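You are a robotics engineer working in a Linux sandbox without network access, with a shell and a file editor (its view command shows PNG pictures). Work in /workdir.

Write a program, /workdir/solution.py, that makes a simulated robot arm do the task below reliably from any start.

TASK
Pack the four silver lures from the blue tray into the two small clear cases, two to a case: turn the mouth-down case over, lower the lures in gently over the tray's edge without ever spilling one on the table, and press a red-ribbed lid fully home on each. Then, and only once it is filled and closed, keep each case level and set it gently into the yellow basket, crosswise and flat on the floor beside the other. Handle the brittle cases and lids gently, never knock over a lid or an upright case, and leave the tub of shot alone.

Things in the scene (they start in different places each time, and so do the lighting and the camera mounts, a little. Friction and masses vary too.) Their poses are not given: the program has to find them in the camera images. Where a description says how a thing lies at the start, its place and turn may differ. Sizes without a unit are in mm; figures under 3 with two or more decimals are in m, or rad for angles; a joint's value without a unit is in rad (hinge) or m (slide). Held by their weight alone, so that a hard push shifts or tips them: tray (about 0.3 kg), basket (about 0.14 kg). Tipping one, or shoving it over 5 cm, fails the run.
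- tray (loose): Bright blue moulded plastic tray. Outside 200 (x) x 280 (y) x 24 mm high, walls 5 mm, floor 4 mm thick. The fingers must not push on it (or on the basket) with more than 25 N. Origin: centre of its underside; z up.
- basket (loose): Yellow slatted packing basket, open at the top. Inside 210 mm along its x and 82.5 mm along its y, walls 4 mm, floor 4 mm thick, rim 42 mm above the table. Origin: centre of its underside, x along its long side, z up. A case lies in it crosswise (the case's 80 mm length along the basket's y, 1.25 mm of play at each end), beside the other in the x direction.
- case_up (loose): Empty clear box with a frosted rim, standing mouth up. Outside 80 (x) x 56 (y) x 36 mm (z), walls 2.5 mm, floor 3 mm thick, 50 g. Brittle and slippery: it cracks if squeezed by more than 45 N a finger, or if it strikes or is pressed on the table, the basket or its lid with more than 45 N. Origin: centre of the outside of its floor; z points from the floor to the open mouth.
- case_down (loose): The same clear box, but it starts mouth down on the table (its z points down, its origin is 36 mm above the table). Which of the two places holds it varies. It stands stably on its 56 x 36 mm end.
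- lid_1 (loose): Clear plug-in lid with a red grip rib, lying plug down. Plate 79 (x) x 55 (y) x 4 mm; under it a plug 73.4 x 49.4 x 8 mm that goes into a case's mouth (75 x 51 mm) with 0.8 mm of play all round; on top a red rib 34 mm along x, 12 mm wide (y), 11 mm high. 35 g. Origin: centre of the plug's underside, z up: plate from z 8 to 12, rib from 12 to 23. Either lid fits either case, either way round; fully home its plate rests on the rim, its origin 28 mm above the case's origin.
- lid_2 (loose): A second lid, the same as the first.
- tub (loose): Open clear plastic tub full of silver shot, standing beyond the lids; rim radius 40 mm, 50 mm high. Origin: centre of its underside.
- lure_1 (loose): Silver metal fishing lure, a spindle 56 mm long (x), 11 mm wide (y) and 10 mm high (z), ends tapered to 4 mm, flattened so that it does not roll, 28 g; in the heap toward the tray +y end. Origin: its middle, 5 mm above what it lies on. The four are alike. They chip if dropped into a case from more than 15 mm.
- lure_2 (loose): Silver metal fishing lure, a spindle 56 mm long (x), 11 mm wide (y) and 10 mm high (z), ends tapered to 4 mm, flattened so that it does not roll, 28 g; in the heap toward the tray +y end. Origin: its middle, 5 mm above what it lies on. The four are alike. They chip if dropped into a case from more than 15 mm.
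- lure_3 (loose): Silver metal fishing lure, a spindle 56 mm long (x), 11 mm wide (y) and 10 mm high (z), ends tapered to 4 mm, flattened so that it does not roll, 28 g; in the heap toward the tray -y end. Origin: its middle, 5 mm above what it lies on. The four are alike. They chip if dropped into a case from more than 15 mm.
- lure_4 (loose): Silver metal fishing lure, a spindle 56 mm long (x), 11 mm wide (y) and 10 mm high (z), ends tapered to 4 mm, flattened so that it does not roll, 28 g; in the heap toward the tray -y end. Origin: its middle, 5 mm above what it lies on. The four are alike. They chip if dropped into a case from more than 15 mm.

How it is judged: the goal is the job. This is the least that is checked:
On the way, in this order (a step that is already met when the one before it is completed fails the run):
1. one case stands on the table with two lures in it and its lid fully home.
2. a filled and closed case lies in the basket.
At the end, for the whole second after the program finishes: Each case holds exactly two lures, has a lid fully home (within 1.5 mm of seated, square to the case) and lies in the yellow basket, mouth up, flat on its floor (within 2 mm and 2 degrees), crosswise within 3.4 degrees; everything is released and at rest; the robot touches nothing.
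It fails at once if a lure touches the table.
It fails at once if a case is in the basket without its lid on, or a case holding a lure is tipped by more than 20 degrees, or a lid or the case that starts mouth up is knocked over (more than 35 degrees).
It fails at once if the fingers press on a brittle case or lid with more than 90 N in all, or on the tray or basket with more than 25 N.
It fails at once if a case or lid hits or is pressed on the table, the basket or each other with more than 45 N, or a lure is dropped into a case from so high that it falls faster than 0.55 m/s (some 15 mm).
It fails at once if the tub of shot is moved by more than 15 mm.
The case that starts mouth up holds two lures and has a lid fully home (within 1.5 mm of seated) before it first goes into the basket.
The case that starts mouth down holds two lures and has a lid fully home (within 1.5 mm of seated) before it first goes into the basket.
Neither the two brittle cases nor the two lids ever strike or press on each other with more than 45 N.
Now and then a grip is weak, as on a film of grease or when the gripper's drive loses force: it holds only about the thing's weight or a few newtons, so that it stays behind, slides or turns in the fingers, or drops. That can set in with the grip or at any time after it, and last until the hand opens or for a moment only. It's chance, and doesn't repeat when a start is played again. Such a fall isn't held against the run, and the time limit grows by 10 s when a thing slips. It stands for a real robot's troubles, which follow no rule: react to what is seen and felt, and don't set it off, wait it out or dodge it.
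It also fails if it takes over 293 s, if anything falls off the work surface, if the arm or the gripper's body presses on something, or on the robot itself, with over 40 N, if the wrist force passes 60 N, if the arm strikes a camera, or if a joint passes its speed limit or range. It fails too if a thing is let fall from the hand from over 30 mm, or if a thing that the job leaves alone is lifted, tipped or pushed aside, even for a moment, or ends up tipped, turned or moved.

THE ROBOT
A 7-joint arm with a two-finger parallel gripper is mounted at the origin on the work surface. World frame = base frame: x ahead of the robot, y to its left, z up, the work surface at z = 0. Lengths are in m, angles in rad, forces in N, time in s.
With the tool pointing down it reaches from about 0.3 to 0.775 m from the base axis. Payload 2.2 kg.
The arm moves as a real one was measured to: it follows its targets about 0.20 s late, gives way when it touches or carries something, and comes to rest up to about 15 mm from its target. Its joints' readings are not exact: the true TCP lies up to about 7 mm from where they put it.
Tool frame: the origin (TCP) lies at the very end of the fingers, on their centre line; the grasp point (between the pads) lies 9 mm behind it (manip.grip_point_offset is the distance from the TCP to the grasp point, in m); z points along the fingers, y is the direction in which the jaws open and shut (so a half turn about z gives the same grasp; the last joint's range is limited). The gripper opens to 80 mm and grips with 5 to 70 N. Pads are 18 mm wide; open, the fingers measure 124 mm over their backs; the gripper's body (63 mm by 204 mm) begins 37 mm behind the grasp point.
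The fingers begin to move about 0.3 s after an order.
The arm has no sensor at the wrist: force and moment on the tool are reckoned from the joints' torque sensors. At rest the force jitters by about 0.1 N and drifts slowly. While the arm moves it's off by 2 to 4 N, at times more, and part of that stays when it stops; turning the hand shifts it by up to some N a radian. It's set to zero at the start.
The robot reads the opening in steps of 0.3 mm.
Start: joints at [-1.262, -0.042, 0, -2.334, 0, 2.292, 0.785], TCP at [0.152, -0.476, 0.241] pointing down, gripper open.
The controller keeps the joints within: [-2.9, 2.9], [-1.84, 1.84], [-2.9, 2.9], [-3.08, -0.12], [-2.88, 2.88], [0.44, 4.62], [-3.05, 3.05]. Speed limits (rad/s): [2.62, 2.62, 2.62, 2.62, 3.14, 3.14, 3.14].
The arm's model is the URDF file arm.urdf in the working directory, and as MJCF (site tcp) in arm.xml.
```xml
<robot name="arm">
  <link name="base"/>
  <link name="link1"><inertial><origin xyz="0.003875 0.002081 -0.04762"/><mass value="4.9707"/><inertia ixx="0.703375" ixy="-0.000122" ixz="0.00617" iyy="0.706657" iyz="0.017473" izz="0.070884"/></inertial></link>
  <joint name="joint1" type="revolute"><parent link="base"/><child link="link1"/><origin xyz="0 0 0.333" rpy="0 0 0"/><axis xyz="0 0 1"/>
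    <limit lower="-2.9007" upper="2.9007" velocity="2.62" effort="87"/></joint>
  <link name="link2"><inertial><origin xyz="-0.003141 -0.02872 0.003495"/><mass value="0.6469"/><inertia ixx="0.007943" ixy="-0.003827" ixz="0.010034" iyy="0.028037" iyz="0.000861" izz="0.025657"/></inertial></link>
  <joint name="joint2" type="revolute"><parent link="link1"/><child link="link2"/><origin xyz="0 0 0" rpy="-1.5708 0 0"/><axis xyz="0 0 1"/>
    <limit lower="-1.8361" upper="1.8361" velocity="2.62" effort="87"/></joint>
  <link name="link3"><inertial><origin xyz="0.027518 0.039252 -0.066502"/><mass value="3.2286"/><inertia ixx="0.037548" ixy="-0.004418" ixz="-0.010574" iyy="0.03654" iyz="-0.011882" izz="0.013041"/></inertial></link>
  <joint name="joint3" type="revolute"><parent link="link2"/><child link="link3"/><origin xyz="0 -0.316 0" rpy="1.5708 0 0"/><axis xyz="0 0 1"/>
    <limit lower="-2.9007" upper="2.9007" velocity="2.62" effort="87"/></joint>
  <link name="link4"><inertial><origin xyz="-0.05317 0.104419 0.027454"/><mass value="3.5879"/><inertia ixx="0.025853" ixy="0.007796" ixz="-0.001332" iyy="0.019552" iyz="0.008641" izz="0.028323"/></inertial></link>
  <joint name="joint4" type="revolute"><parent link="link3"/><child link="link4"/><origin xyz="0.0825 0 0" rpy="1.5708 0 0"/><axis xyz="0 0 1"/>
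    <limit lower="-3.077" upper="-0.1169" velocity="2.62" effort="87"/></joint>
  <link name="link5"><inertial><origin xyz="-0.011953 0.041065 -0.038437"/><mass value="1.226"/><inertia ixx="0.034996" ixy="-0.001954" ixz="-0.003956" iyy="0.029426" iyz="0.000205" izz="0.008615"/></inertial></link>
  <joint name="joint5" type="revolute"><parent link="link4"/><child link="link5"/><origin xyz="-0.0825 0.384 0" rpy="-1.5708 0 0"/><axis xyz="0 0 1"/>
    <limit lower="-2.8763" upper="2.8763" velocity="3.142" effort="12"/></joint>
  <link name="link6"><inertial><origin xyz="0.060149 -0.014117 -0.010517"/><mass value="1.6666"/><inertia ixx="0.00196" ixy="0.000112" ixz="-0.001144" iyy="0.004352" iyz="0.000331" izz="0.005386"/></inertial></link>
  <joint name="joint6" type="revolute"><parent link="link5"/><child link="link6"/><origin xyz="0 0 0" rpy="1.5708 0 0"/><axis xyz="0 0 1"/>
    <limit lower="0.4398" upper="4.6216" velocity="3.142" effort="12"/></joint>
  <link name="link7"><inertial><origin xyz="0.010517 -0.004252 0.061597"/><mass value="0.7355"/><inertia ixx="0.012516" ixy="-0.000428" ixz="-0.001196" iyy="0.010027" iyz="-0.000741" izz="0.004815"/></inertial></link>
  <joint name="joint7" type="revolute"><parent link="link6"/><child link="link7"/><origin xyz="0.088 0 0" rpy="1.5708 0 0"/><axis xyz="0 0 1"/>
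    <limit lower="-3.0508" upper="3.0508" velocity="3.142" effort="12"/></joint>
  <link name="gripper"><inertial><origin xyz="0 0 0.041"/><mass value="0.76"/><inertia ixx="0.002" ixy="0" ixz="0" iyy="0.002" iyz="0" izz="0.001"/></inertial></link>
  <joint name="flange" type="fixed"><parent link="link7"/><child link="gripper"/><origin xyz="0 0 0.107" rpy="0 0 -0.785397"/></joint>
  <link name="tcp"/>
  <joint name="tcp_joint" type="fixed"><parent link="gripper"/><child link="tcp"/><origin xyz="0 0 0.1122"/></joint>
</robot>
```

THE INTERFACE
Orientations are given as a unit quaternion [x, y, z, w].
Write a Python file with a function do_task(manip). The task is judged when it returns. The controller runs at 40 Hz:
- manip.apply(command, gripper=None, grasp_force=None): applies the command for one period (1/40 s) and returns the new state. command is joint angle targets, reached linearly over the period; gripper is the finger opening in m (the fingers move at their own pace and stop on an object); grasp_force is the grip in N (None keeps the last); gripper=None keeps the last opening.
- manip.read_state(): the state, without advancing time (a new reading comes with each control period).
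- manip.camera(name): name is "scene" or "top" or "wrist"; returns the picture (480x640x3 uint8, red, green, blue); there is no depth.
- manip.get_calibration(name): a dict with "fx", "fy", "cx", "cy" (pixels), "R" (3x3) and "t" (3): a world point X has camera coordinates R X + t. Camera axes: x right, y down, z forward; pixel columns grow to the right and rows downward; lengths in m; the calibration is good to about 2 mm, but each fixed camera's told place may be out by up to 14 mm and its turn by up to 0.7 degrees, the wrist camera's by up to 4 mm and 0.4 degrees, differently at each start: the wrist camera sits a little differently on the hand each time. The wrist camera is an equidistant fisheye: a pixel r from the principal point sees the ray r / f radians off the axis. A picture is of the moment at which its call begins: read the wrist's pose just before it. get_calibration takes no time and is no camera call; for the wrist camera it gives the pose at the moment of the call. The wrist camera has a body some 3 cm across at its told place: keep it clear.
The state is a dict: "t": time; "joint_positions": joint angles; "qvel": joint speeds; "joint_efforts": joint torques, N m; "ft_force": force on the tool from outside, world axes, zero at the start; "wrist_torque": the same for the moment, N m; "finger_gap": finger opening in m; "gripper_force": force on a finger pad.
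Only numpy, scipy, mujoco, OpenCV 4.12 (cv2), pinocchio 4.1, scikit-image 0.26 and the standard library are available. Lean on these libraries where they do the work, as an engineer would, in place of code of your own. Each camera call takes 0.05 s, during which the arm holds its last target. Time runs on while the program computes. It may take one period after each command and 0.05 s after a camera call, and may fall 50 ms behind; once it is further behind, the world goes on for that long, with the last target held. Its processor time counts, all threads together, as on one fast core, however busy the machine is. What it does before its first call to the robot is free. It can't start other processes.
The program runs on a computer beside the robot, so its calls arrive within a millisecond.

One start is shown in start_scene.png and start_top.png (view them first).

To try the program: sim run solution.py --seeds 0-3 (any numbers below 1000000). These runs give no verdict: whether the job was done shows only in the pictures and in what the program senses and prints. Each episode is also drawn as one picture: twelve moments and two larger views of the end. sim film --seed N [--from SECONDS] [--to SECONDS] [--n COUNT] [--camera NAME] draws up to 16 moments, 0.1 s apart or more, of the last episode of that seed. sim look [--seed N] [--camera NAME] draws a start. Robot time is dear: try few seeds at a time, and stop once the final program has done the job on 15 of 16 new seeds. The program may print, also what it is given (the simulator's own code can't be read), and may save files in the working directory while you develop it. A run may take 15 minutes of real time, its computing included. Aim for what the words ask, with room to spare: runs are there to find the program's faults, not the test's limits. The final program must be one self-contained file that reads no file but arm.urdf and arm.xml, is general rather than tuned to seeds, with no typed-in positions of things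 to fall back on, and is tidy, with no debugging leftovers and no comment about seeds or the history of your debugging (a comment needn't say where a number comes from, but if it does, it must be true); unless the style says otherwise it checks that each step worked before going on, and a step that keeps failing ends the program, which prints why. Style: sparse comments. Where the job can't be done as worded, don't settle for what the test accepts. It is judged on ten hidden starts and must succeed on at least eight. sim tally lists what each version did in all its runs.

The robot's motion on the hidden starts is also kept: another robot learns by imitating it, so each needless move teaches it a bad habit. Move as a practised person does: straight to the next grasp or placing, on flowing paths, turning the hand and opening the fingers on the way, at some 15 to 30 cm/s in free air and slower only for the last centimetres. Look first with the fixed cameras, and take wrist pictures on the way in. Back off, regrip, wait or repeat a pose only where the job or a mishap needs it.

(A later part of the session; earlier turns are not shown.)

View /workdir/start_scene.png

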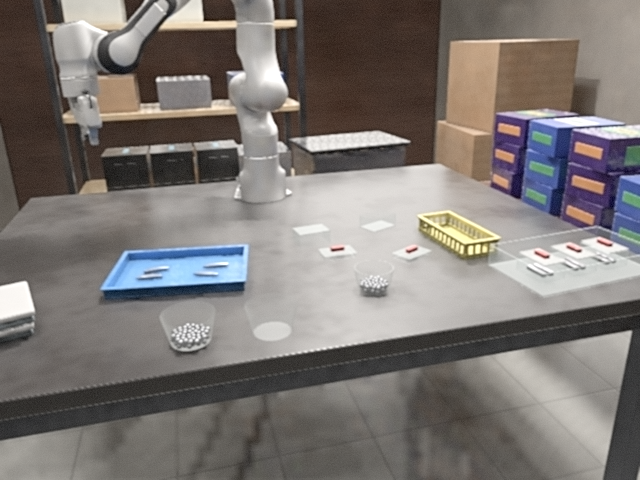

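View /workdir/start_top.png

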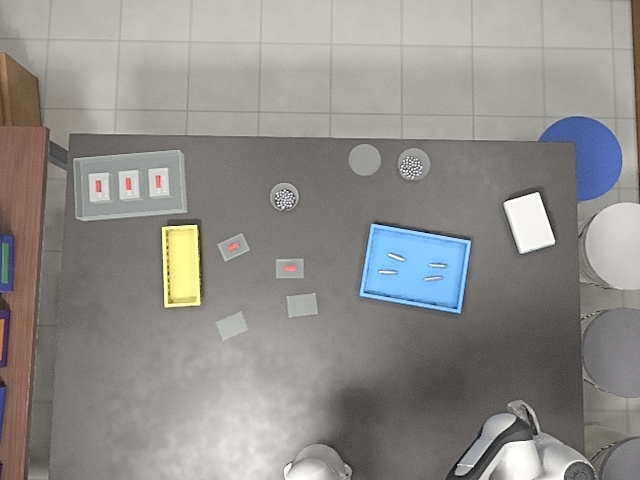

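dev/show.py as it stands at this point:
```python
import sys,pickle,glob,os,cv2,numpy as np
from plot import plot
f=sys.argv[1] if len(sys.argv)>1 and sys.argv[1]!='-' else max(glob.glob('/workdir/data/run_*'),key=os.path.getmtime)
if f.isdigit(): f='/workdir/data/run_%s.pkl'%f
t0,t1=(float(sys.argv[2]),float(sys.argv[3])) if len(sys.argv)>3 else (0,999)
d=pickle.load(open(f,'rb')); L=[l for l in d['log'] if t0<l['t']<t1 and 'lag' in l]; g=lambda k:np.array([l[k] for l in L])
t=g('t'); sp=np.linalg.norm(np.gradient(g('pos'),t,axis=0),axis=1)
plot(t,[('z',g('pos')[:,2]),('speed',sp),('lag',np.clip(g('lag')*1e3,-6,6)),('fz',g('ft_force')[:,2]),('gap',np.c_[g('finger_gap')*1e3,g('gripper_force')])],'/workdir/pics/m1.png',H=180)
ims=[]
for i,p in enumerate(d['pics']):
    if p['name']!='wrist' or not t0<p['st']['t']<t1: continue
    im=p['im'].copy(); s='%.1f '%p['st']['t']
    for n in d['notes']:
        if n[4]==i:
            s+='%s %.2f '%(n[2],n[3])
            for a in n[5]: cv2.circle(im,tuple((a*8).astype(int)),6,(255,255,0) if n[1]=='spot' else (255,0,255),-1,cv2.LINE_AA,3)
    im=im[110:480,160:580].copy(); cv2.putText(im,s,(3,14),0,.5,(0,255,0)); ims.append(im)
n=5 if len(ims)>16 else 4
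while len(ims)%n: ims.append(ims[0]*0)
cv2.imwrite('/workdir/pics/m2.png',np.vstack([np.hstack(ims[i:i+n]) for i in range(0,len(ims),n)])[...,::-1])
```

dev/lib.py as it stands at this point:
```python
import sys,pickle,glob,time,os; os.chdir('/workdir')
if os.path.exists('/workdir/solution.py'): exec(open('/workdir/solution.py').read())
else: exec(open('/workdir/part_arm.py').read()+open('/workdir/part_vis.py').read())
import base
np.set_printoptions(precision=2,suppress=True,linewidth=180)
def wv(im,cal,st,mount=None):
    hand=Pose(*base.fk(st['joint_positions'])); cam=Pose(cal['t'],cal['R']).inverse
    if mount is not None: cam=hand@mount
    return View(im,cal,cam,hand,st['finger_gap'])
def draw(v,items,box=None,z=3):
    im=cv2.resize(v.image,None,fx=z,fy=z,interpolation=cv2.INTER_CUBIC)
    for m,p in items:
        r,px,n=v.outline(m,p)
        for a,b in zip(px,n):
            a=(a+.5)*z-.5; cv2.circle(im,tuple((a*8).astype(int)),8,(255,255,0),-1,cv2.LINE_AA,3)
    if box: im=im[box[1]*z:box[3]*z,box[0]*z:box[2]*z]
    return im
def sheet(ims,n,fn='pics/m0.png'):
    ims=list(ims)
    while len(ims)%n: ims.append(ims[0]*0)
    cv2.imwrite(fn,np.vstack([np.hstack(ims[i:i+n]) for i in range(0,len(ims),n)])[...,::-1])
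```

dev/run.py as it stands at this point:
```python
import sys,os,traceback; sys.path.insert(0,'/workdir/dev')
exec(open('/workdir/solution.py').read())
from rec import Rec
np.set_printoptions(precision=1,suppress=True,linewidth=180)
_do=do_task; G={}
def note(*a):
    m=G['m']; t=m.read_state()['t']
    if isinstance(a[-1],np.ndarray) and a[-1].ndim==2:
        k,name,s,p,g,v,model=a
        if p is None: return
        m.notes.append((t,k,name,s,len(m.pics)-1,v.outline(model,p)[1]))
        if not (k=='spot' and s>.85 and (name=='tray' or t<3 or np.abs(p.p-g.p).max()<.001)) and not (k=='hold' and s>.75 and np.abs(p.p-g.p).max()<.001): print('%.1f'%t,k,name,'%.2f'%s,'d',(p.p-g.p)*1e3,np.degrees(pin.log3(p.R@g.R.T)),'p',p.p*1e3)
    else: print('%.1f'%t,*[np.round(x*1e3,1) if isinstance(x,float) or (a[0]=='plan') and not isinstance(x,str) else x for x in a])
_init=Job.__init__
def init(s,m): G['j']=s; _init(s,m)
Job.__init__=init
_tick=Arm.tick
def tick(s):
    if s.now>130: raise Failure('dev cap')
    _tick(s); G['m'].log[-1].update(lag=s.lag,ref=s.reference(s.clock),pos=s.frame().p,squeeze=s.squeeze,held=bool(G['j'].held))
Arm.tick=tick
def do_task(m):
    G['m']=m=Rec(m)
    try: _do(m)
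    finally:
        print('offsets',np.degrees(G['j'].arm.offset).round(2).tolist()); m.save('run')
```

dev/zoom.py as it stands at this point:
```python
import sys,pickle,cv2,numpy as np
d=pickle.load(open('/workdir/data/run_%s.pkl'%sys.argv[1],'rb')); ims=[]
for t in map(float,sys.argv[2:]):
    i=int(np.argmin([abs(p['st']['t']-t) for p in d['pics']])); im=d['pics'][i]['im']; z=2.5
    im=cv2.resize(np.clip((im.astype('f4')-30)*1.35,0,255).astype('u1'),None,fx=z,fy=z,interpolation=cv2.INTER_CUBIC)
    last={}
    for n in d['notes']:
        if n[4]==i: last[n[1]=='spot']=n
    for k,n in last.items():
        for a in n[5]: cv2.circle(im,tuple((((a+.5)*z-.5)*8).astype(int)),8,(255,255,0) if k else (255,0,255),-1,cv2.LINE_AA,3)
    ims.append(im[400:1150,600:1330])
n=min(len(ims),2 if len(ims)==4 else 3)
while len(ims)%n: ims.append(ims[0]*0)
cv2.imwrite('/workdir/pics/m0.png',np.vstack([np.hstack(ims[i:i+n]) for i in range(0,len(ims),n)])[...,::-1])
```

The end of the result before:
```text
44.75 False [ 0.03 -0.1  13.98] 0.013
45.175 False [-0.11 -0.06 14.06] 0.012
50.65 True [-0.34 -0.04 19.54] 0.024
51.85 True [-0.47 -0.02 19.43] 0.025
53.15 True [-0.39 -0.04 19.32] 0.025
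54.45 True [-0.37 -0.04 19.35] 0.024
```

```bash
cd /workdir; sed -i "s/    else: print('%.1f'%t,\*/    elif not (a[0]=='lure' and a[1] and min(np.abs(x).max() for x in a[1])<6): print('%.1f'%t,*/" dev/run.py; sed -i "s/if not (k=='spot' and s>.85/if not (k=='slid' and np.abs(p.p-g.p).max()<.001) and not (k=='spot' and s>.85/" dev/run.py; sim run dev/run.py --seeds 1-4 | cut -c1-200 | head -230
```

```text
seed 1: ran (72.73 s, 1.45 s of it while the program computed)
  peaks (forces smoothed over 0.04 s; joint_speed as a share of its limit): {'wrist_N': 42.49, 'joint_speed': 0.75}
  printed:
    0.3 plan 15.0 3144.8 [ 533.   265.7   13.8 1512.  -610.9] [414.  202.6  40. ]
    2.3 spot lid 0.58 d [  9.9 -23.8   2.1] [0.  0.  1.6] p [544.8 128.2   2.1]
    2.3 spot case 0.80 d [ 14.5 -24.6   2.1] [-0.   0.  -0.8] p [438.   41.9  20.1]
    7.4 set 0.5
    7.8 plan 15.0 2146.0 [ 426.4  181.4   57.  1707.5 -959.9] [427.  157.2  18. ]
    9.7 spot case 0.94 d [-0.2 -4.1 -0. ] [-0.  -0.  -0.4] p [426.8 173.1  40. ]
    13.6 set -0.0
    20.5 in 0.0 10.8
    27.5 in 0.2 10.8
    33.6 spot case 0.94 d [ 0.8  1.8 -0.3] [ 0.   0.  -0.5] p [436.9  44.8  17.7]
    34.9 in 0.0 10.8
    41.9 in 0.2 10.8
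    43.4 spot lid 1.00 d [1.7 4.3 0.2] [-0.  -0.  -0.3] p [549.  131.3   0.2]
    45.2 spot case 0.92 d [-0.5  1.  -0. ] [-0. -0.  0.] p [427.9 154.5  18. ]
    46.6 lid -0.2 [-1.  -0.3 -2.4]
    48.9 spot lid 1.00 d [1.8 7.6 1.4] [-0.  -0.  -0.2] p [710.8 108.6   1.4]
    53.0 lid -0.1 [-0.9 -0.  -2.5]
    57.1 spot basket 0.86 d [ 1.   5.8 -0.2] [ 0.  -0.  -0.4] p [420.3 386.7  -0.2]
    58.9 basket -0.2 [-0.4 -0.3 -2.1]
    62.2 hold case 0.02 d [ 0.4  0.5 -0.1] [0.  0.  0.1] p [ 0.1  0.5 -0.7]
    62.3 slid case 1.00 d [-12.2  -0.   26.7] [-0.  -0.4 -0. ] p [-12.5  -0.   26. ]
    62.3 s: the case slipped out of the fingers
    63.7 recover case 0.91 d [  7.4 -29.9  -0.9] [0.1 0.3 1.1] p [429.8 154.6  17.5]
    63.7 rise [-0.5  0.1 -0.2  0.4] 890.5
    64.3 s: the fingers came down on something at the case
    65.9 recover case 1.00 d [-8.5  0.  -0.4] [ 0.1 -1.4  0.1] p [421.2 154.9  17.6]
    65.9 rise [ 0.4 -0.4  1.1  0.2] 1000.0
    70.0 basket 0.6 [-0.3 -0.4 -2.2]
    71.3 final case 0.73 d [ 1.   1.  -0.4] [ 1.  -0.5  0.4] p [459.4 386.7  21.1]
    71.3 final case 0.84 d [ 0.3  1.5 -0.4] [ 1.4 -0.1  0.4] p [373.3 389.3  21.6]
    offsets [0.0, 0.17, 0.11, -0.13, 1.57, -0.15, -0.0]
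    saved /workdir/data/run_50764.pkl
seed 2: ran (75.61 s, 1.31 s of it while the program computed)
  peaks (forces smoothed over 0.04 s; joint_speed as a share of its limit): {'wrist_N': 38.56, 'joint_speed': 0.92}
  printed:
    0.3 plan 15.0 1304.9 [ 487.9   48.    13.8 1703.3  610.9] [490.1  31.1  40. ]
    2.9 spot case 0.77 d [-5.4 -3.2  2.9] [-0.  -0.   3.1] p [484.8  27.9  20.9]
    5.6 hold case 0.74 d [-0.3 -0.1  0.1] [ 0.  -0.1  0.1] p [-16.8  -0.2   6.8]
    6.7 set -0.3
    7.1 plan 15.0 1702.3 [ 478.7   23.    55.8 1703.3  785.4] [478.2  26.2  18. ]
    8.6 spot case 0.70 d [ 0.5 -2.  -0. ] [-0.   0.   0.4] p [478.7  24.2  40. ]
    11.1 hold case 0.69 d [-1.3  0.   0.3] [ 0.  -0.   0.2] p [13.4 -0.2  9.4]
    11.1 slid case 0.78 d [-1.1  0.   1. ] [ 0.  -1.8  0. ] p [13.6 -0.1 10. ]
    12.7 set -10.0
    13.1 s: the case did not come down flat
    15.9 recover case 1.00 d [ 0.4 -0.6 -1.2] [ 0.   0.2 -0.1] p [480.1  23.7  16.8]
    20.1 spot case 0.79 d [ 0.4  1.4 -0.6] [0. 0. 1.] p [515.3 204.2  17.4]
    21.4 in -0.1 10.8
    28.5 in 0.4 10.8
    34.4 spot case 0.76 d [ 2.  -0.1 -0.9] [ 0.  0. -0.] p [482.2  23.6  17.1]
    35.7 in 0.0 10.8
    42.2 in 0.7 10.8
    43.8 spot lid 0.86 d [-0.2 -1.4  0.4] [-0.   0.  -0.5] p [ 589.5 -101.2    0.4]
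    47.1 lid 2.0 [-0.7  0.2 -2.2]
    47.1 s: the lid did not go home
    47.4 hold lid 0.72 d [-1.9 -0.3  0.4] [-0.   0.1 -0.2] p [-2.1 -0.2 14.6]
    47.4 slid lid 0.64 d [  1.3   0.  -10.5] [  0.  -10.5  -0. ] p [1.1 0.1 3.7]
    48.8 lid 1.8 [-0.7  0.1 -2.4]
    48.8 s: the lid did not go home
    49.2 hold lid 0.71 d [0.  0.  0.2] [-0.   0.  -0.2] p [-2.1 -0.2 14.7]
    49.2 slid lid 0.59 d [  2.8   0.  -11.7] [ -0.  -13.4   0. ] p [ 0.7 -0.2  2.9]
    50.5 lid 1.5 [-0.6  0.2 -2.2]
    50.5 s: the lid did not go home
    50.8 hold lid 0.70 d [ 0.  -0.   0.2] [-0.   0.   0.1] p [-2.1 -0.2 15. ]
    50.8 slid lid 0.86 d [ 5.1  0.  -2.7] [0.  6.9 0. ] p [ 3.  -0.2 12.1]
    52.6 lid -0.4 [-0.7  0.1 -2.2]
    58.6 lid -0.1 [-0.6 -0.  -2.1]
    60.0 spot case 0.77 d [0.1 0.  0. ] [-0.  -0.   0.1] p [516.9 204.   18. ]
    62.2 hold case 0.74 d [-0.6  0.5  0.4] [-0.  -0.5  0.2] p [-1.5  0.5  0.2]
    62.2 spot basket 0.87 d [-0.8 -1.6 -0.1] [ 0.   0.  -0.2] p [546.3 458.1  -0.1]
    63.6 basket 36.3 [-0.8 -0.7 -2.1]
    63.6 s: the case did not reach the basket's floor
    63.9 hold case 0.40 d [ 0.2 -0.4 -0.1] [ 0.   0.  -0.2] p [-1.3  0.1  0.1]
    63.9 spot basket 0.90 d [-0.5 -1.   0.2] [ 0.  0. -0.] p [545.9 456.8   0.2]
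    65.4 basket 0.6 [-0.6 -0.3 -2.3]
    68.1 spot case 0.86 d [-3.  -0.4 -0. ] [-0.  -0.   0.2] p [481.9  24.   18. ]
    72.7 basket 12.4 [ -3.4   0.4 -10.7]
    72.7 s: the case did not reach the basket's floor
    73.1 hold case 0.12 d [ 0.8 -0.  -0.1] [-0. -0.  0.] p [-0.7  0.   0.3]
    73.2 slid case 0.54 d [ 7.4 -0.1  2.3] [ 0. 27. -0.] p [ 5.8 -0.   2.8]
    73.7 hold case 0.42 d [0.1 0.1 0.1] [-0. -0.  0.] p [5.9 0.1 2.8]
    73.7 slid case 0.50 d [ 4.3  0.  -4.2] [ 0.  22.3  0. ] p [10.1  0.  -1.5]
    74.1 hold case 0.00 d [0. 0. 0.] [ 0.  0. -0.] p [10.1  0.  -1.5]
    74.2 slid case 0.25 d [-8.6 -0.   1. ] [0.  9.6 0. ] p [ 1.5 -0.  -0.5]
    74.2 spot basket 0.06 d [-10.9 -14.7  -0.5] [-0.  -0.  -1.4] p [535.4 442.7  -0.5]
    74.1 s: the basket is not where it was
    Stopped: the next place is out of reach
    offsets [0.0, 0.13, -0.01, -0.15, 1.47, -0.58, -0.0]
    saved /workdir/data/run_5039.pkl
seed 3: ran (64.56 s, 0.23 s of it while the program computed)
  peaks (forces smoothed over 0.04 s; joint_speed as a share of its limit): {'wrist_N': 9.23, 'joint_speed': 0.6}
  printed:
    0.3 plan 12.1 2085.0 [ 543.3   25.7   13.2 2051.7 -471.2] [555.   41.7  40. ]
    2.6 spot case 0.44 d [-0.8  8.5  0.7] [-0.  -0.   1.7] p [534.2  50.1  18.7]
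    3.2 spot case 0.77 d [2.1 7.1 1.2] [-0.  -0.   1.8] p [537.1  48.8  19.2]
    7.1 set 2.5
    7.5 plan 15.0 1830.3 [ 551.2   56.1   57.  1998.6 -959.9] [572.9  32.3  18. ]
    9.2 spot case 0.85 d [-2.6 -0.4 -0. ] [-0.  -0.  -0.1] p [550.3  51.9  40. ]
    12.7 set 0.5
    17.5 spot case 0.90 d [ 1.  -0.6 -0.8] [0.  0.  0.9] p [423.1 103.3  17.2]
    18.8 in -0.0 10.8
    25.1 in 0.1 10.8
    32.1 in -0.0 10.8
    39.0 in 0.3 10.8
    40.4 spot lid 0.93 d [1.1 1.1 0.8] [-0.  -0.  -0.4] p [699.1  40.4   0.8]
    43.6 lid 0.0 [-0.6 -0.  -2.2]
    47.8 spot case 0.90 d [ 1.6  2.1 -0. ] [ 0.  -0.  -0.8] p [424.6 105.4  18. ]
    49.2 lid -0.3 [-1.1 -0.2 -2.3]
    50.6 spot case 0.73 d [0.1 0.2 0. ] [-0.  -0.   0.6] p [426.9 106.1  18. ]
    54.8 basket 0.1 [-0.5 -0.3 -2.3]
    57.2 spot case 0.78 d [ 0. -0.  0.] [0.  0.  1.2] p [574.8  34.9  18. ]
    61.8 basket -0.1 [-0.4 -0.5 -2.1]
    63.1 final case 0.75 d [ 0.5  0.9 -0.4] [1.4 0.3 0.2] p [371.6 393.3  21.5]
    63.1 final case 0.89 d [ 1.9  0.4 -1. ] [ 1.4 -1.   0.3] p [458.2 385.5  20.6]
    offsets [0.0, 0.18, 0.12, -0.14, 1.55, -0.29, 0.0]
    saved /workdir/data/run_12805.pkl
seed 4: ran (62.63 s, 0.21 s of it while the program computed)
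  peaks (forces smoothed over 0.04 s; joint_speed as a share of its limit): {'wrist_N': 8.67, 'joint_speed': 0.73}
  printed:
    0.3 plan 15.0 2860.5 [ 581.9  125.4   13.8 1074.4 -610.9] [450.   80.3  40. ]
    3.3 spot case 0.99 d [ 1.2 -0.5  0.6] [ 0.  -0.  -0.1] p [600.1 136.2  18.6]
    7.0 set 1.0
    7.4 plan 15.0 2198.1 [ 461.1   80.4   57.  1454.3 -959.9] [460.6  56.3  18. ]
    9.4 spot case 1.00 d [-2.1 -1.2 -0. ] [-0.  0. -0.] p [458.5  75.   40. ]
    13.4 set 0.1
    15.5 spot tray 0.38 d [  5.5 -10.9  -0.1] [-0.   0.   0.9] p [ 527.9 -301.4   -0.1]
    15.5 lure [array([ 6.4, -4.5,  0. ])]
    17.9 spot case 0.93 d [-0.9 -0.5 -1. ] [ 0.  -0.  -0.5] p [458.6  54.8  17. ]
    19.1 in -0.0 10.8
    21.3 spot tray 0.48 d [  4.4 -13.2  -0.5] [-0.   0.   0.8] p [ 526.8 -303.7   -0.5]
    21.3 lure [array([ 5.9, -7.6,  0. ])]
    25.0 in 0.5 10.8
    27.5 lure [array([ -2.7, -13.4,   0. ])]
    30.0 spot case 0.83 d [-0.3 -3.1 -0.6] [ 0.  -0.  -0.2] p [546.5 -34.   17.4]
    31.3 in 0.1 10.8
    33.5 lure [array([ -2.4, -11.1,   0. ])]
    37.2 in 2.8 10.8
    38.7 spot lid 1.00 d [-1.4 -3.6  1.3] [-0.  -0.  -0.4] p [702.5 -74.9   1.3]
    40.7 spot case 0.75 d [ 0.4  0.4 -0. ] [-0.   0.  -0.2] p [546.9 -32.7  18. ]
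    42.1 lid -0.0 [-0.5  0.2 -2.1]
    44.1 spot lid 1.00 d [-5.2 -2.5  0.4] [-0.  -0.   0.6] p [698.4 110.8   0.4]
    46.5 spot case 0.89 d [ 0.1  1.4 -0. ] [ 0.  -0.  -0.3] p [458.9  55.8  18. ]
    47.8 lid -0.5 [-1.  -0.1 -2.1]
    51.5 spot basket 0.86 d [-0.6  1.1 -0.3] [ 0.  -0.   0.4] p [576.6 267.5  -0.3]
    53.4 basket -0.4 [-0.5 -0.2 -2.4]
    57.1 hold case 0.54 d [1.1 0.6 0.4] [ 0.  -0.5 -0.1] p [ 0.9  0.6 -0.2]
    57.1 slid case 0.98 d [-0.9 -0.   6.1] [ 0.   0.5 -0. ] p [-1.1 -0.   5.6]
    58.2 spot basket 0.81 d [ 0.   0.3 -0.1] [-0.  -0.   0.1] p [576.3 267.8  -0.1]
    59.9 basket -0.2 [-0.6 -0.3 -2.1]
    61.3 final case 0.74 d [ 0.6  1.  -0. ] [ 1.4  0.1 -0.2] p [530.3 272.5  21.7]
    61.3 final case 0.70 d [-0.3  2.1  0.8] [ 0.9 -0.   0.6] p [614.5 266.9  22.2]
    offsets [0.0, 0.12, 0.03, -0.16, 1.28, -0.3, -0.0]
    saved /workdir/data/run_28391.pkl
seed 1 drawn, picture: /workdir/pics/film_27_1.png
seed 2 drawn, picture: /workdir/pics/film_27_2.png
seed 3 drawn, picture: /workdir/pics/film_27_3.png
seed 4 drawn, picture: /workdir/pics/film_27_4.png
4 run
```

```bash
cd /workdir; python3 dev/zoom.py 5039 2.9 45.8 47.4 62.2 70.8 73.1; python3 dev/show.py 5039 43 76
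```

View /workdir/pics/m0.png

View /workdir/pics/m1.png

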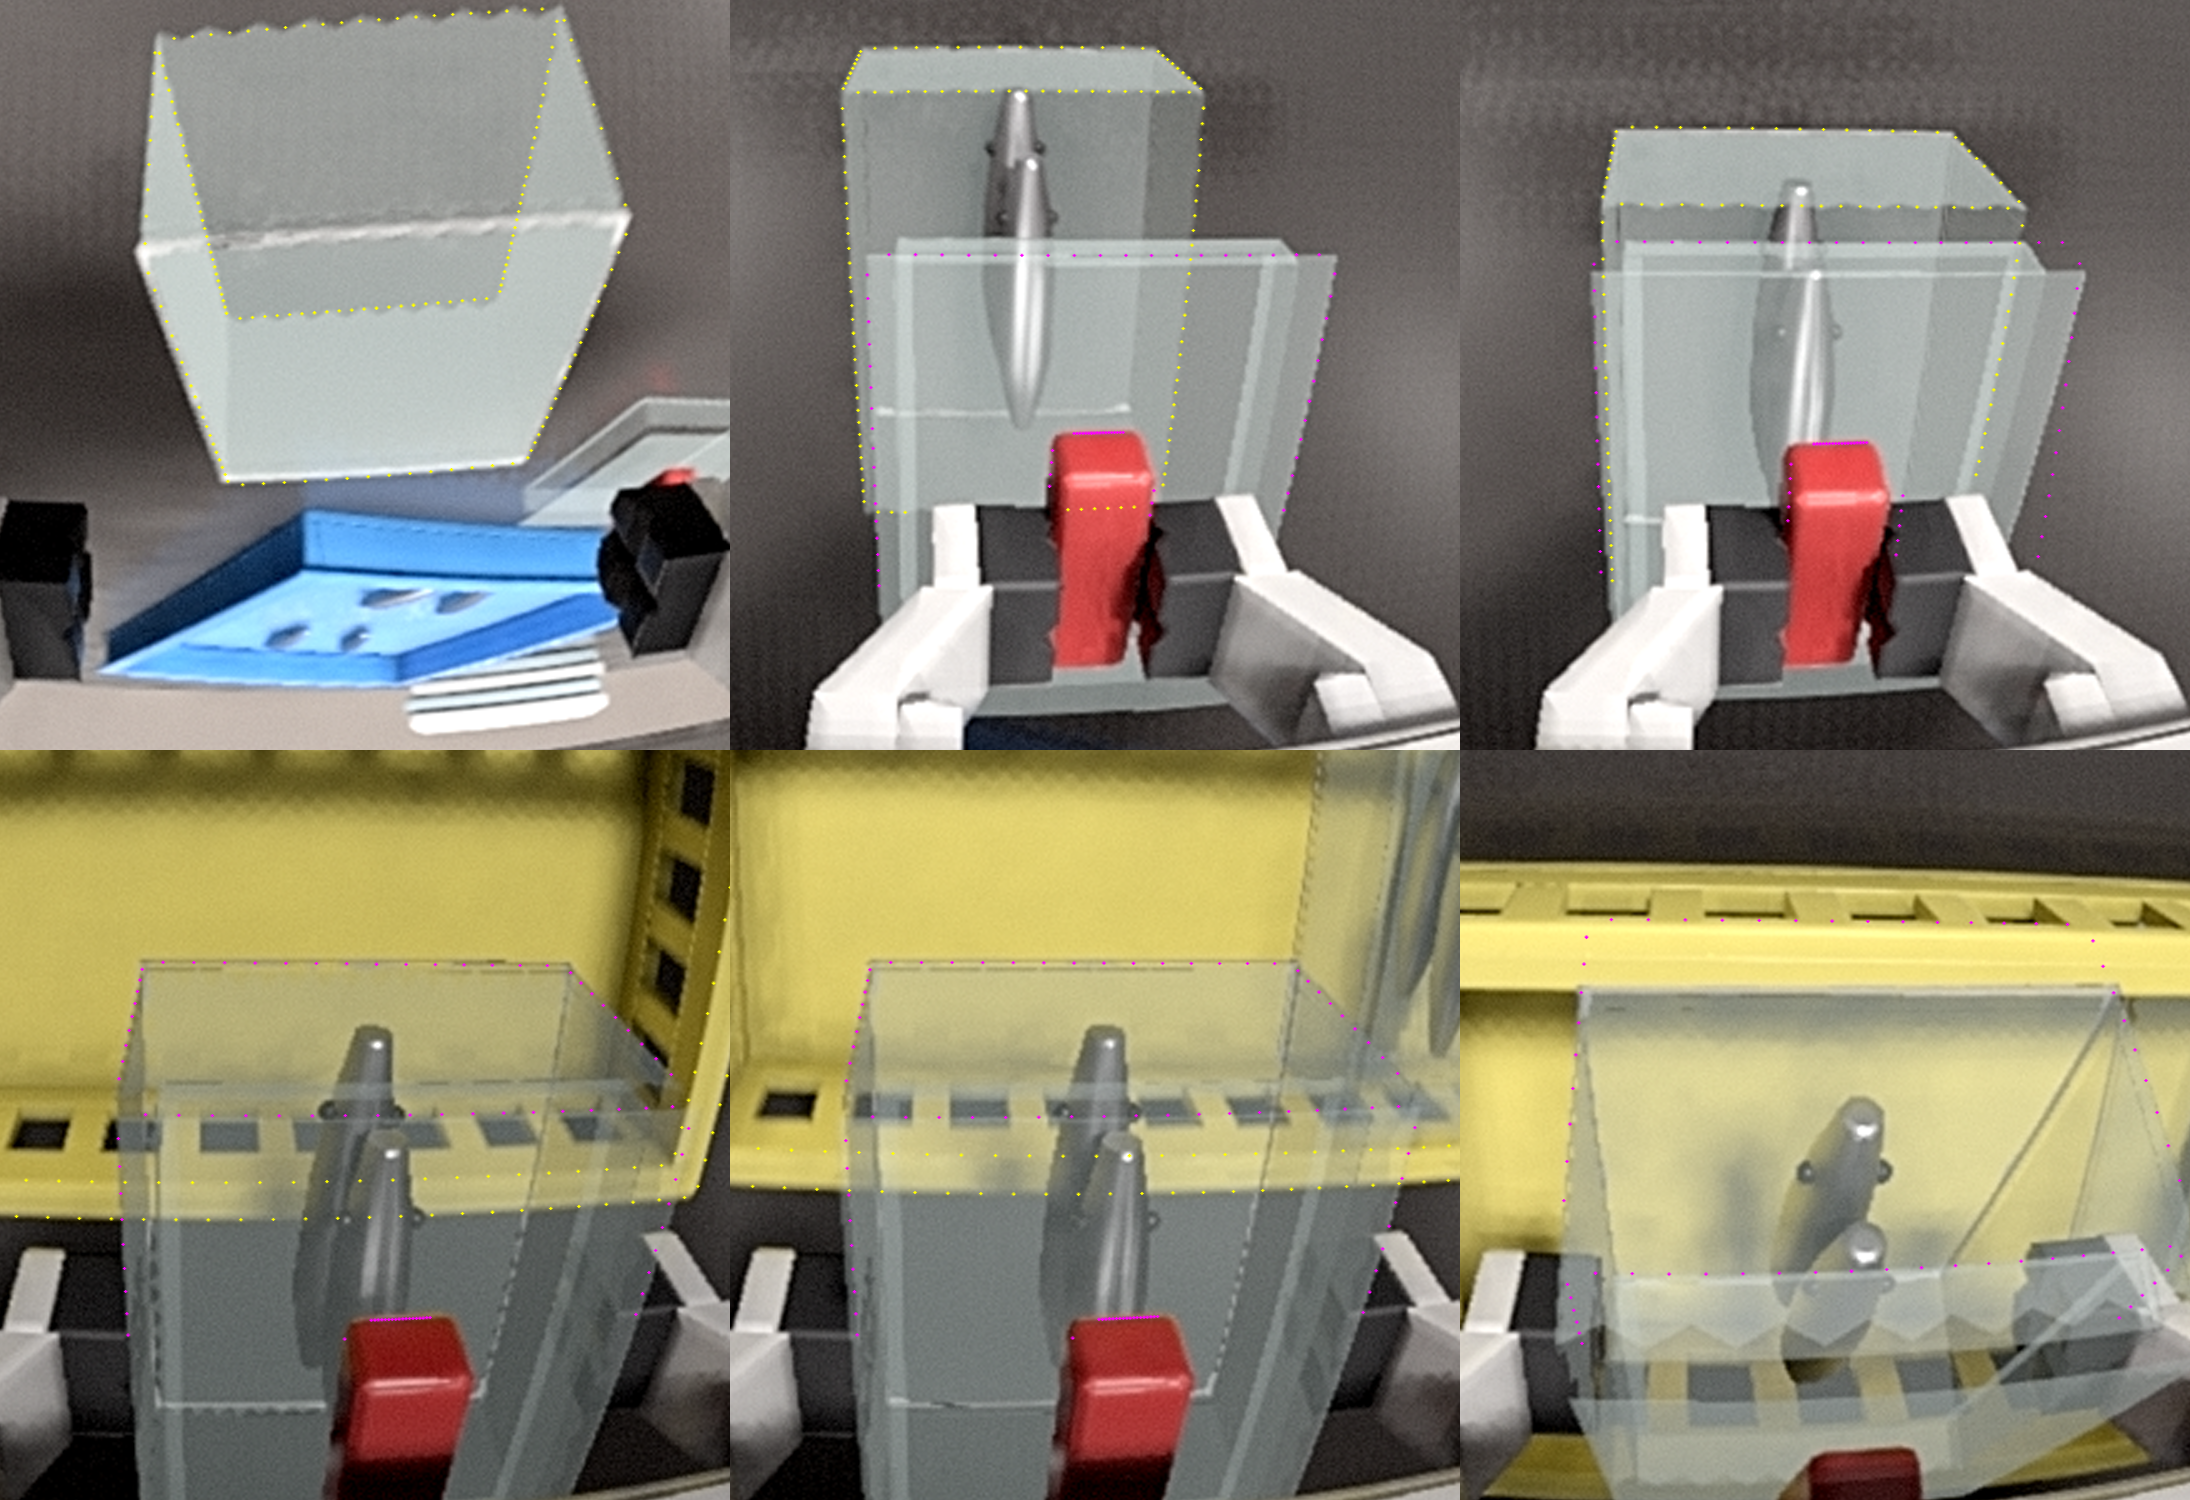

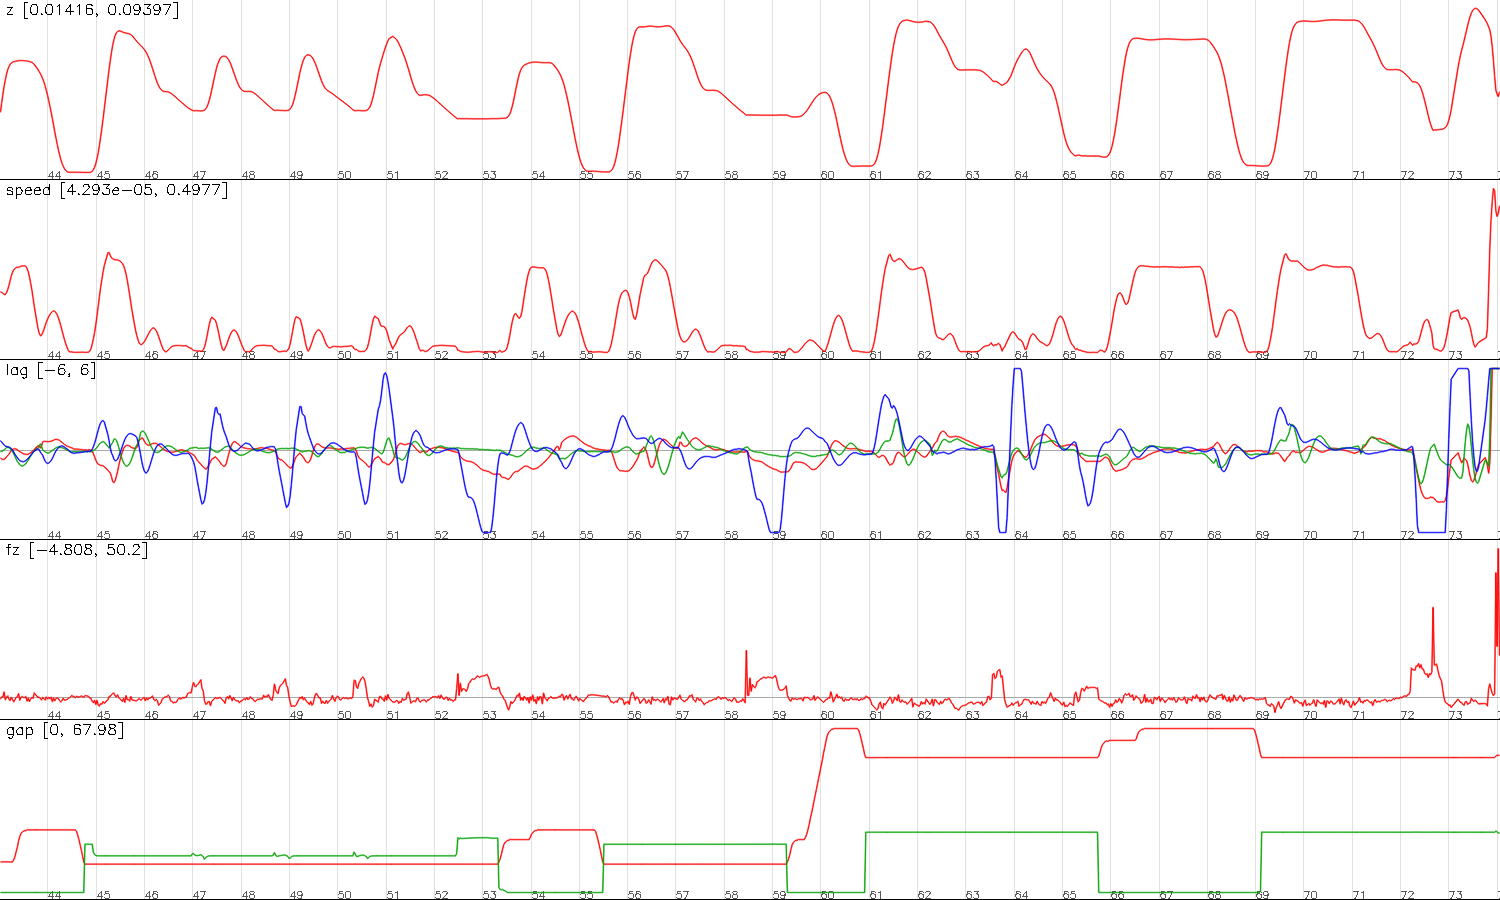

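```bash
cd /workdir; cat > dev/t9.py <<'E'
from lib import *
P=lambda x,y,z,a,b=0:Pose(np.array([x,y,z]),turn(a,b))
def mount_of(d):
    w=d['pics'][2]; hand=Pose(*base.fk(w['st']['joint_positions'])); told=hand.inverse@Pose(w['cal']['t'],w['cal']['R']).inverse
    v=View(w['im'],w['cal'],told); f,s=v.find(finger_edges(w['st']['finger_gap']),[Pose(np.zeros(3),np.eye(3))],.008,np.array([0.005, 0.005, 0.005, 0.002, 0.002, 0.005])); return f.inverse@told
def edges(v,model,pose,ax,reach=5):
    rows,px,n=v.outline(model,pose); st=v.steps(rows,px,n,reach); j=np.argmax(st[:,1:-1],1); a,b,c=(st[np.arange(len(j)),j+i] for i in range(3))
    o=j-reach+1+np.clip((a-c)/(2*(a-2*b+c)-1e-6),-.5,.5); dirn=np.array([0,0,0.]); 
    e=pose.R[:,ax]*np.sign(pose.R[:,ax]@v.hand.R[:,0]); sens=((v.project(pose@rows[:,:3]+MM*e)-px)*n).sum(1); out=[]
    m=abs(rows[:,3+1-ax])>.9; key=np.c_[(rows[:,ax]*1e3*np.sign(pose.R[:,ax]@v.hand.R[:,0])).round(),(rows[:,2]*1e3).round()]
    for k in np.unique(key[m],axis=0):
        s=m&(key==k).all(1)&(b>4)
        if s.sum()>3: out.append('(%d,%d):%+.2f'%(*k,np.median((o/sens)[s])))
    return ' '.join(out)
if __name__=='__main__':
 for f,off,bk in (('5039',[0.0, 0.13, -0.01, -0.15, 1.47, -0.58, -0.0],(.546,.457)),('12805',[0.0, 0.18, 0.12, -0.14, 1.55, -0.29, 0.0],(.42,.388)),('28391',[0.0, 0.12, 0.03, -0.16, 1.28, -0.3, -0.0],(.5766,.2675)),('50764',[0.0, 0.17, 0.11, -0.13, 1.57, -0.15, -0.0],(.42,.387))):
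    d=pickle.load(open('data/run_%s.pkl'%f,'rb')); mt=mount_of(d); print(f)
    for n in d['notes']:
        w=d['pics'][n[4]]; v=wv(w['im'],w['cal'],dict(w['st'],joint_positions=w['st']['joint_positions']+np.radians(off)),mt)
        if n[1]=='hold' and n[2]=='case' and n[0]>45 and n[3]>.6:
            h=v.from_hand(); g=Pose(np.array([0,0,-.001]),np.diag([1.,-1,-1])); q,s=h.refine(CLOSED,g,GRIPPED,(4,3,2)); print('  %.1f hold'%n[0],q.p*1e3,round(s,2),edges(h,CLOSED,g,0))
        if n[1]=='spot' and n[2]=='basket' and n[3]>.6 and n[0]>40:
            g=P(*bk,0,v.hand.yaw+np.pi/2); q,s=v.find(BASKET,[Pose(g.p,turn(a)@g.R) for a in np.arange(-.2,.2,.03)],.02,UPRIGHT*[1,1,.03,1,1,1]); print('  %.1f basket'%n[0],q.p*1e3,round(s,2),(v.hand.inverse@q.p)*1e3,edges(v,BASKET,q,1))
E
python3 dev/t9.py
```

```text
5039
  61.4 hold [-0.81 -0.01 -0.28] 0.9 (16,23):+0.12 (40,-18):-0.58 (40,22):-0.07
  62.2 hold [-0.46 -0.07 -0.37] 0.57 (16,23):+0.24 (40,-18):-1.32 (40,22):-0.01
  62.2 basket [546.66 457.71  -0.01] 0.87 [ 26.91 -34.47  87.78] (-49,42):+0.22 (-41,42):+0.01 (41,42):-0.20 (49,42):-0.04
  63.9 basket [546.02 456.63   0.01] 0.89 [ -4.88 -40.    57.79] (41,42):+0.05 (49,42):-0.11
  69.6 hold [-0.75 -0.09 -0.05] 0.92 (16,23):+0.30 (40,-18):-0.45 (40,22):+0.03
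  71.1 hold [-1.33 -0.17  0.16] 0.7 (16,23):+0.31 (40,-18):-1.11 (40,22):-0.01
  71.1 basket [546.64 457.27   0.  ] 0.9 [31.26 45.76 88.31] (-49,42):+0.24 (-41,42):-0.15 (41,42):-0.26 (49,42):+0.03
12805
  52.0 hold [-0.59 -0.06 -0.54] 0.88 (16,23):+0.02 (40,-18):-0.47 (40,22):-0.15
  52.9 hold [-0.7  -0.13 -0.39] 0.64 (16,23):+0.06 (40,-18):-1.12 (40,22):-0.11
  52.9 basket [416.89 388.07  -0.  ] 0.93 [ 30.19 -37.6   87.91] (-49,42):+0.52 (-41,42):-0.13 (41,42):+0.12 (49,42):-0.40
  58.6 hold [ 0.15  0.04 -0.79] 0.89 (16,23):+0.29 (40,-18):+0.31 (40,22):+0.06
  60.1 hold [-0.39  0.68 -0.63] 0.83 (16,23):+0.24 (40,-18):-0.40 (40,22):+0.06
  60.1 basket [417.01 387.77  -0.01] 0.89 [24.37 30.26 87.64] (-49,42):+0.63 (-41,42):-0.01 (41,42):+0.09 (49,42):-0.45
28391
  50.6 hold [-0.45 -0.02 -0.23] 0.9 (16,23):+0.34 (40,-18):-0.28 (40,22):+0.01
  51.5 hold [-0.94  0.29  0.05] 0.88 (16,23):+0.43 (40,-18):-0.97 (40,22):-0.00
  51.5 basket [576.16 267.41  -0.01] 0.84 [ 23.7  -25.06  88.58] (-49,42):+0.96 (-41,42):-0.13 (41,42):+0.48 (49,42):-0.10
  58.2 hold [ 0.46  0.65 -0.95] 0.26 (40,-18):+0.33 (40,22):+0.55
  58.2 basket [576.2  267.49   0.  ] 0.8 [30.23 42.23 94.51] (-49,42):+0.95 (-41,42):-0.14 (41,42):+0.53 (49,42):-0.15
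50764
  56.0 hold [-0.54  0.23 -0.48] 0.89 (16,23):+0.11 (40,-18):-0.39 (40,22):-0.07
  57.1 hold [-0.93  0.31 -0.39] 0.69 (16,23):+0.03 (40,-18):-1.17 (40,22):-0.13
  57.1 basket [419.93 386.53  -0.01] 0.86 [ 32.77 -35.16  89.  ] (-49,42):+0.69 (-41,42):-0.07 (41,42):+0.12 (49,42):-0.40
  67.5 hold [-0.78 -0.21 -0.4 ] 0.87 (16,23):+0.00 (40,-18):-0.65 (40,22):-0.10
  68.2 hold [-0.61 -1.   -0.63] 0.75 (16,23):-0.07 (40,-18):-1.38 (40,22):-0.12
  68.2 basket [420.   386.06  -0.  ] 0.83 [29.67 40.39 88.17] (-49,42):+0.66 (-41,42):-0.20 (41,42):+0.09 (49,42):-0.44
/workdir/dev/t9.py:13: RuntimeWarning: divide by zero encountered in divide
  if s.sum()>3: out.append('(%d,%d):%+.2f'%(*k,np.median((o/sens)[s])))
```

```bash
cd /workdir; cat > dev/t10.py <<'E'
from t9 import *
import warnings; warnings.simplefilter('ignore')
for f,off,A,B in (('5039',[0.0, 0.13, -0.01, -0.15, 1.47, -0.58, -0.0],(.482,.024),(.515,.204)),('12805',[0.0, 0.18, 0.12, -0.14, 1.55, -0.29, 0.0],(.573,.033),(.423,.104)),('28391',[0.0, 0.12, 0.03, -0.16, 1.28, -0.3, -0.0],(.4586,.055),(.5465,-.034)),('50764',[0.0, 0.17, 0.11, -0.13, 1.57, -0.15, -0.0],(.428,.154),(.437,.045))):
    d=pickle.load(open('data/run_%s.pkl'%f,'rb')); mt=mount_of(d); print(f)
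    for nm,c in (('flipped',A),('up',B)):
      for n in d['notes']:
        w=d['pics'][n[4]]; v=wv(w['im'],w['cal'],dict(w['st'],joint_positions=w['st']['joint_positions']+np.radians(off)),mt)
        if n[1]=='spot' and n[2]=='case' and n[0]>15 and w['st']['finger_gap']<.02 and np.linalg.norm(v.hand.p[:2]-c)<.09 and np.linalg.norm(v.project(np.r_[c,.018])-n[5].mean(0))<45:
            g=P(*c,.018,v.hand.yaw); q,s=v.find(CASE,[Pose(g.p,turn(a)@g.R) for a in np.arange(-.2,.2,.03)],.008,UPRIGHT*[1,1,.03,1,1,1]); print('  %.1f'%n[0],nm,q.p*1e3,round(s,2),(v.hand.inverse@q.p*1e3)[0].round(),edges(v,CASE,q,0,4),'|',edges(v,CASE,q,1,4) if 0 else '')
E
python3 dev/t10.py
```

```text
5039
  34.4 flipped [481.99  24.22  18.  ] 0.74 36.0 (-40,18):+0.03 (40,-18):+0.50 (40,18):-0.73 | 
  41.0 flipped [482.06  24.03  18.  ] 0.9 47.0 (-40,18):+0.18 (40,18):-0.07 | 
  45.8 flipped [481.67  23.81  18.  ] 0.91 8.0 (40,-18):-0.03 (40,18):+0.02 | 
  51.1 flipped [483.28  23.49  18.  ] 0.93 6.0 (-40,18):+1.71 (40,-18):-0.09 (40,18):+0.11 | 
  20.1 up [515.71 204.26  18.  ] 0.8 37.0 (-40,18):-0.11 (40,-18):+0.00 (40,18):-1.01 | 
  27.3 up [515.71 203.92  18.  ] 0.94 46.0 (-40,18):+0.04 (40,18):-0.02 | 
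  57.0 up [515.33 203.25  18.  ] 0.87 7.0 (-40,18):+0.69 (40,-18):+0.10 (40,18):-0.00 | 
12805
  30.9 flipped [572.66  34.34  18.  ] 0.94 29.0 (-40,18):+0.11 (40,-18):+0.12 (40,18):-0.09 | 
  37.7 flipped [572.68  34.33  18.  ] 0.91 36.0 (-40,18):+0.04 (40,-18):+0.26 (40,18):-0.24 | 
  42.2 flipped [572.56  34.78  18.  ] 0.9 4.0 (-40,18):+0.20 (40,-18):-0.01 (40,18):-0.02 | 
  17.5 up [424.53 104.82  18.  ] 0.9 36.0 (-40,18):+0.31 (40,-18):+0.33 (40,18):-0.27 | 
  23.9 up [424.2  104.65  18.  ] 0.98 46.0 (-40,18):+0.31 (40,18):-0.02 | 
  47.8 up [423.79 105.04  18.  ] 0.9 -5.0 (-40,18):+0.51 (40,-18):+0.07 (40,18):+0.01 | 
28391
  17.9 flipped [458.55  55.3   18.  ] 0.93 35.0 (-40,18):+0.23 (40,-18):+0.35 (40,18):-0.34 | 
  23.8 flipped [458.47  55.29  18.  ] 0.97 41.0 (-40,18):+0.11 (40,18):-0.00 | 
  46.5 flipped [458.48  55.65  18.  ] 0.89 -2.0 (-40,18):+0.48 (40,-18):+0.05 (40,18):+0.02 | 
  30.0 up [546.32 -32.74  18.  ] 0.83 34.0 (-40,18):+0.43 (40,-18):+0.06 (40,18):-0.19 | 
  36.0 up [546.34 -32.81  18.  ] 0.97 48.0 (-40,18):+0.30 (40,18):-0.03 | 
  40.7 up [546.45 -32.58  18.  ] 0.74 -0.0 (-40,18):+0.56 (40,-18):+0.05 (40,18):+0.13 | 
50764
  19.3 flipped [428.08 153.51  18.  ] 0.94 33.0 (-40,18):+0.14 (40,-18):+0.01 (40,18):-0.12 | 
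  26.2 flipped [428.2  153.47  18.  ] 0.96 43.0 (-40,18):+0.21 (40,18):-0.18 | 
  45.2 flipped [427.88 153.9   18.  ] 0.92 3.0 (-40,18):-0.75 (40,-18):-0.06 (40,18):+0.07 | 
  63.8 flipped [430.03 154.65  18.  ] 0.82 -31.0 (40,-18):+0.00 | 
  33.6 up [436.83  44.68  18.  ] 0.93 36.0 (-40,18):+0.13 (40,-18):+0.17 (40,18):-0.11 | 
  40.7 up [436.98  44.61  18.  ] 0.97 46.0 (-40,18):+0.36 (40,18):-0.03 | 
  51.7 up [436.65  45.11  18.  ] 0.89 1.0 (-40,18):-0.08 (40,-18):+0.04 (40,18):+0.06 |
```

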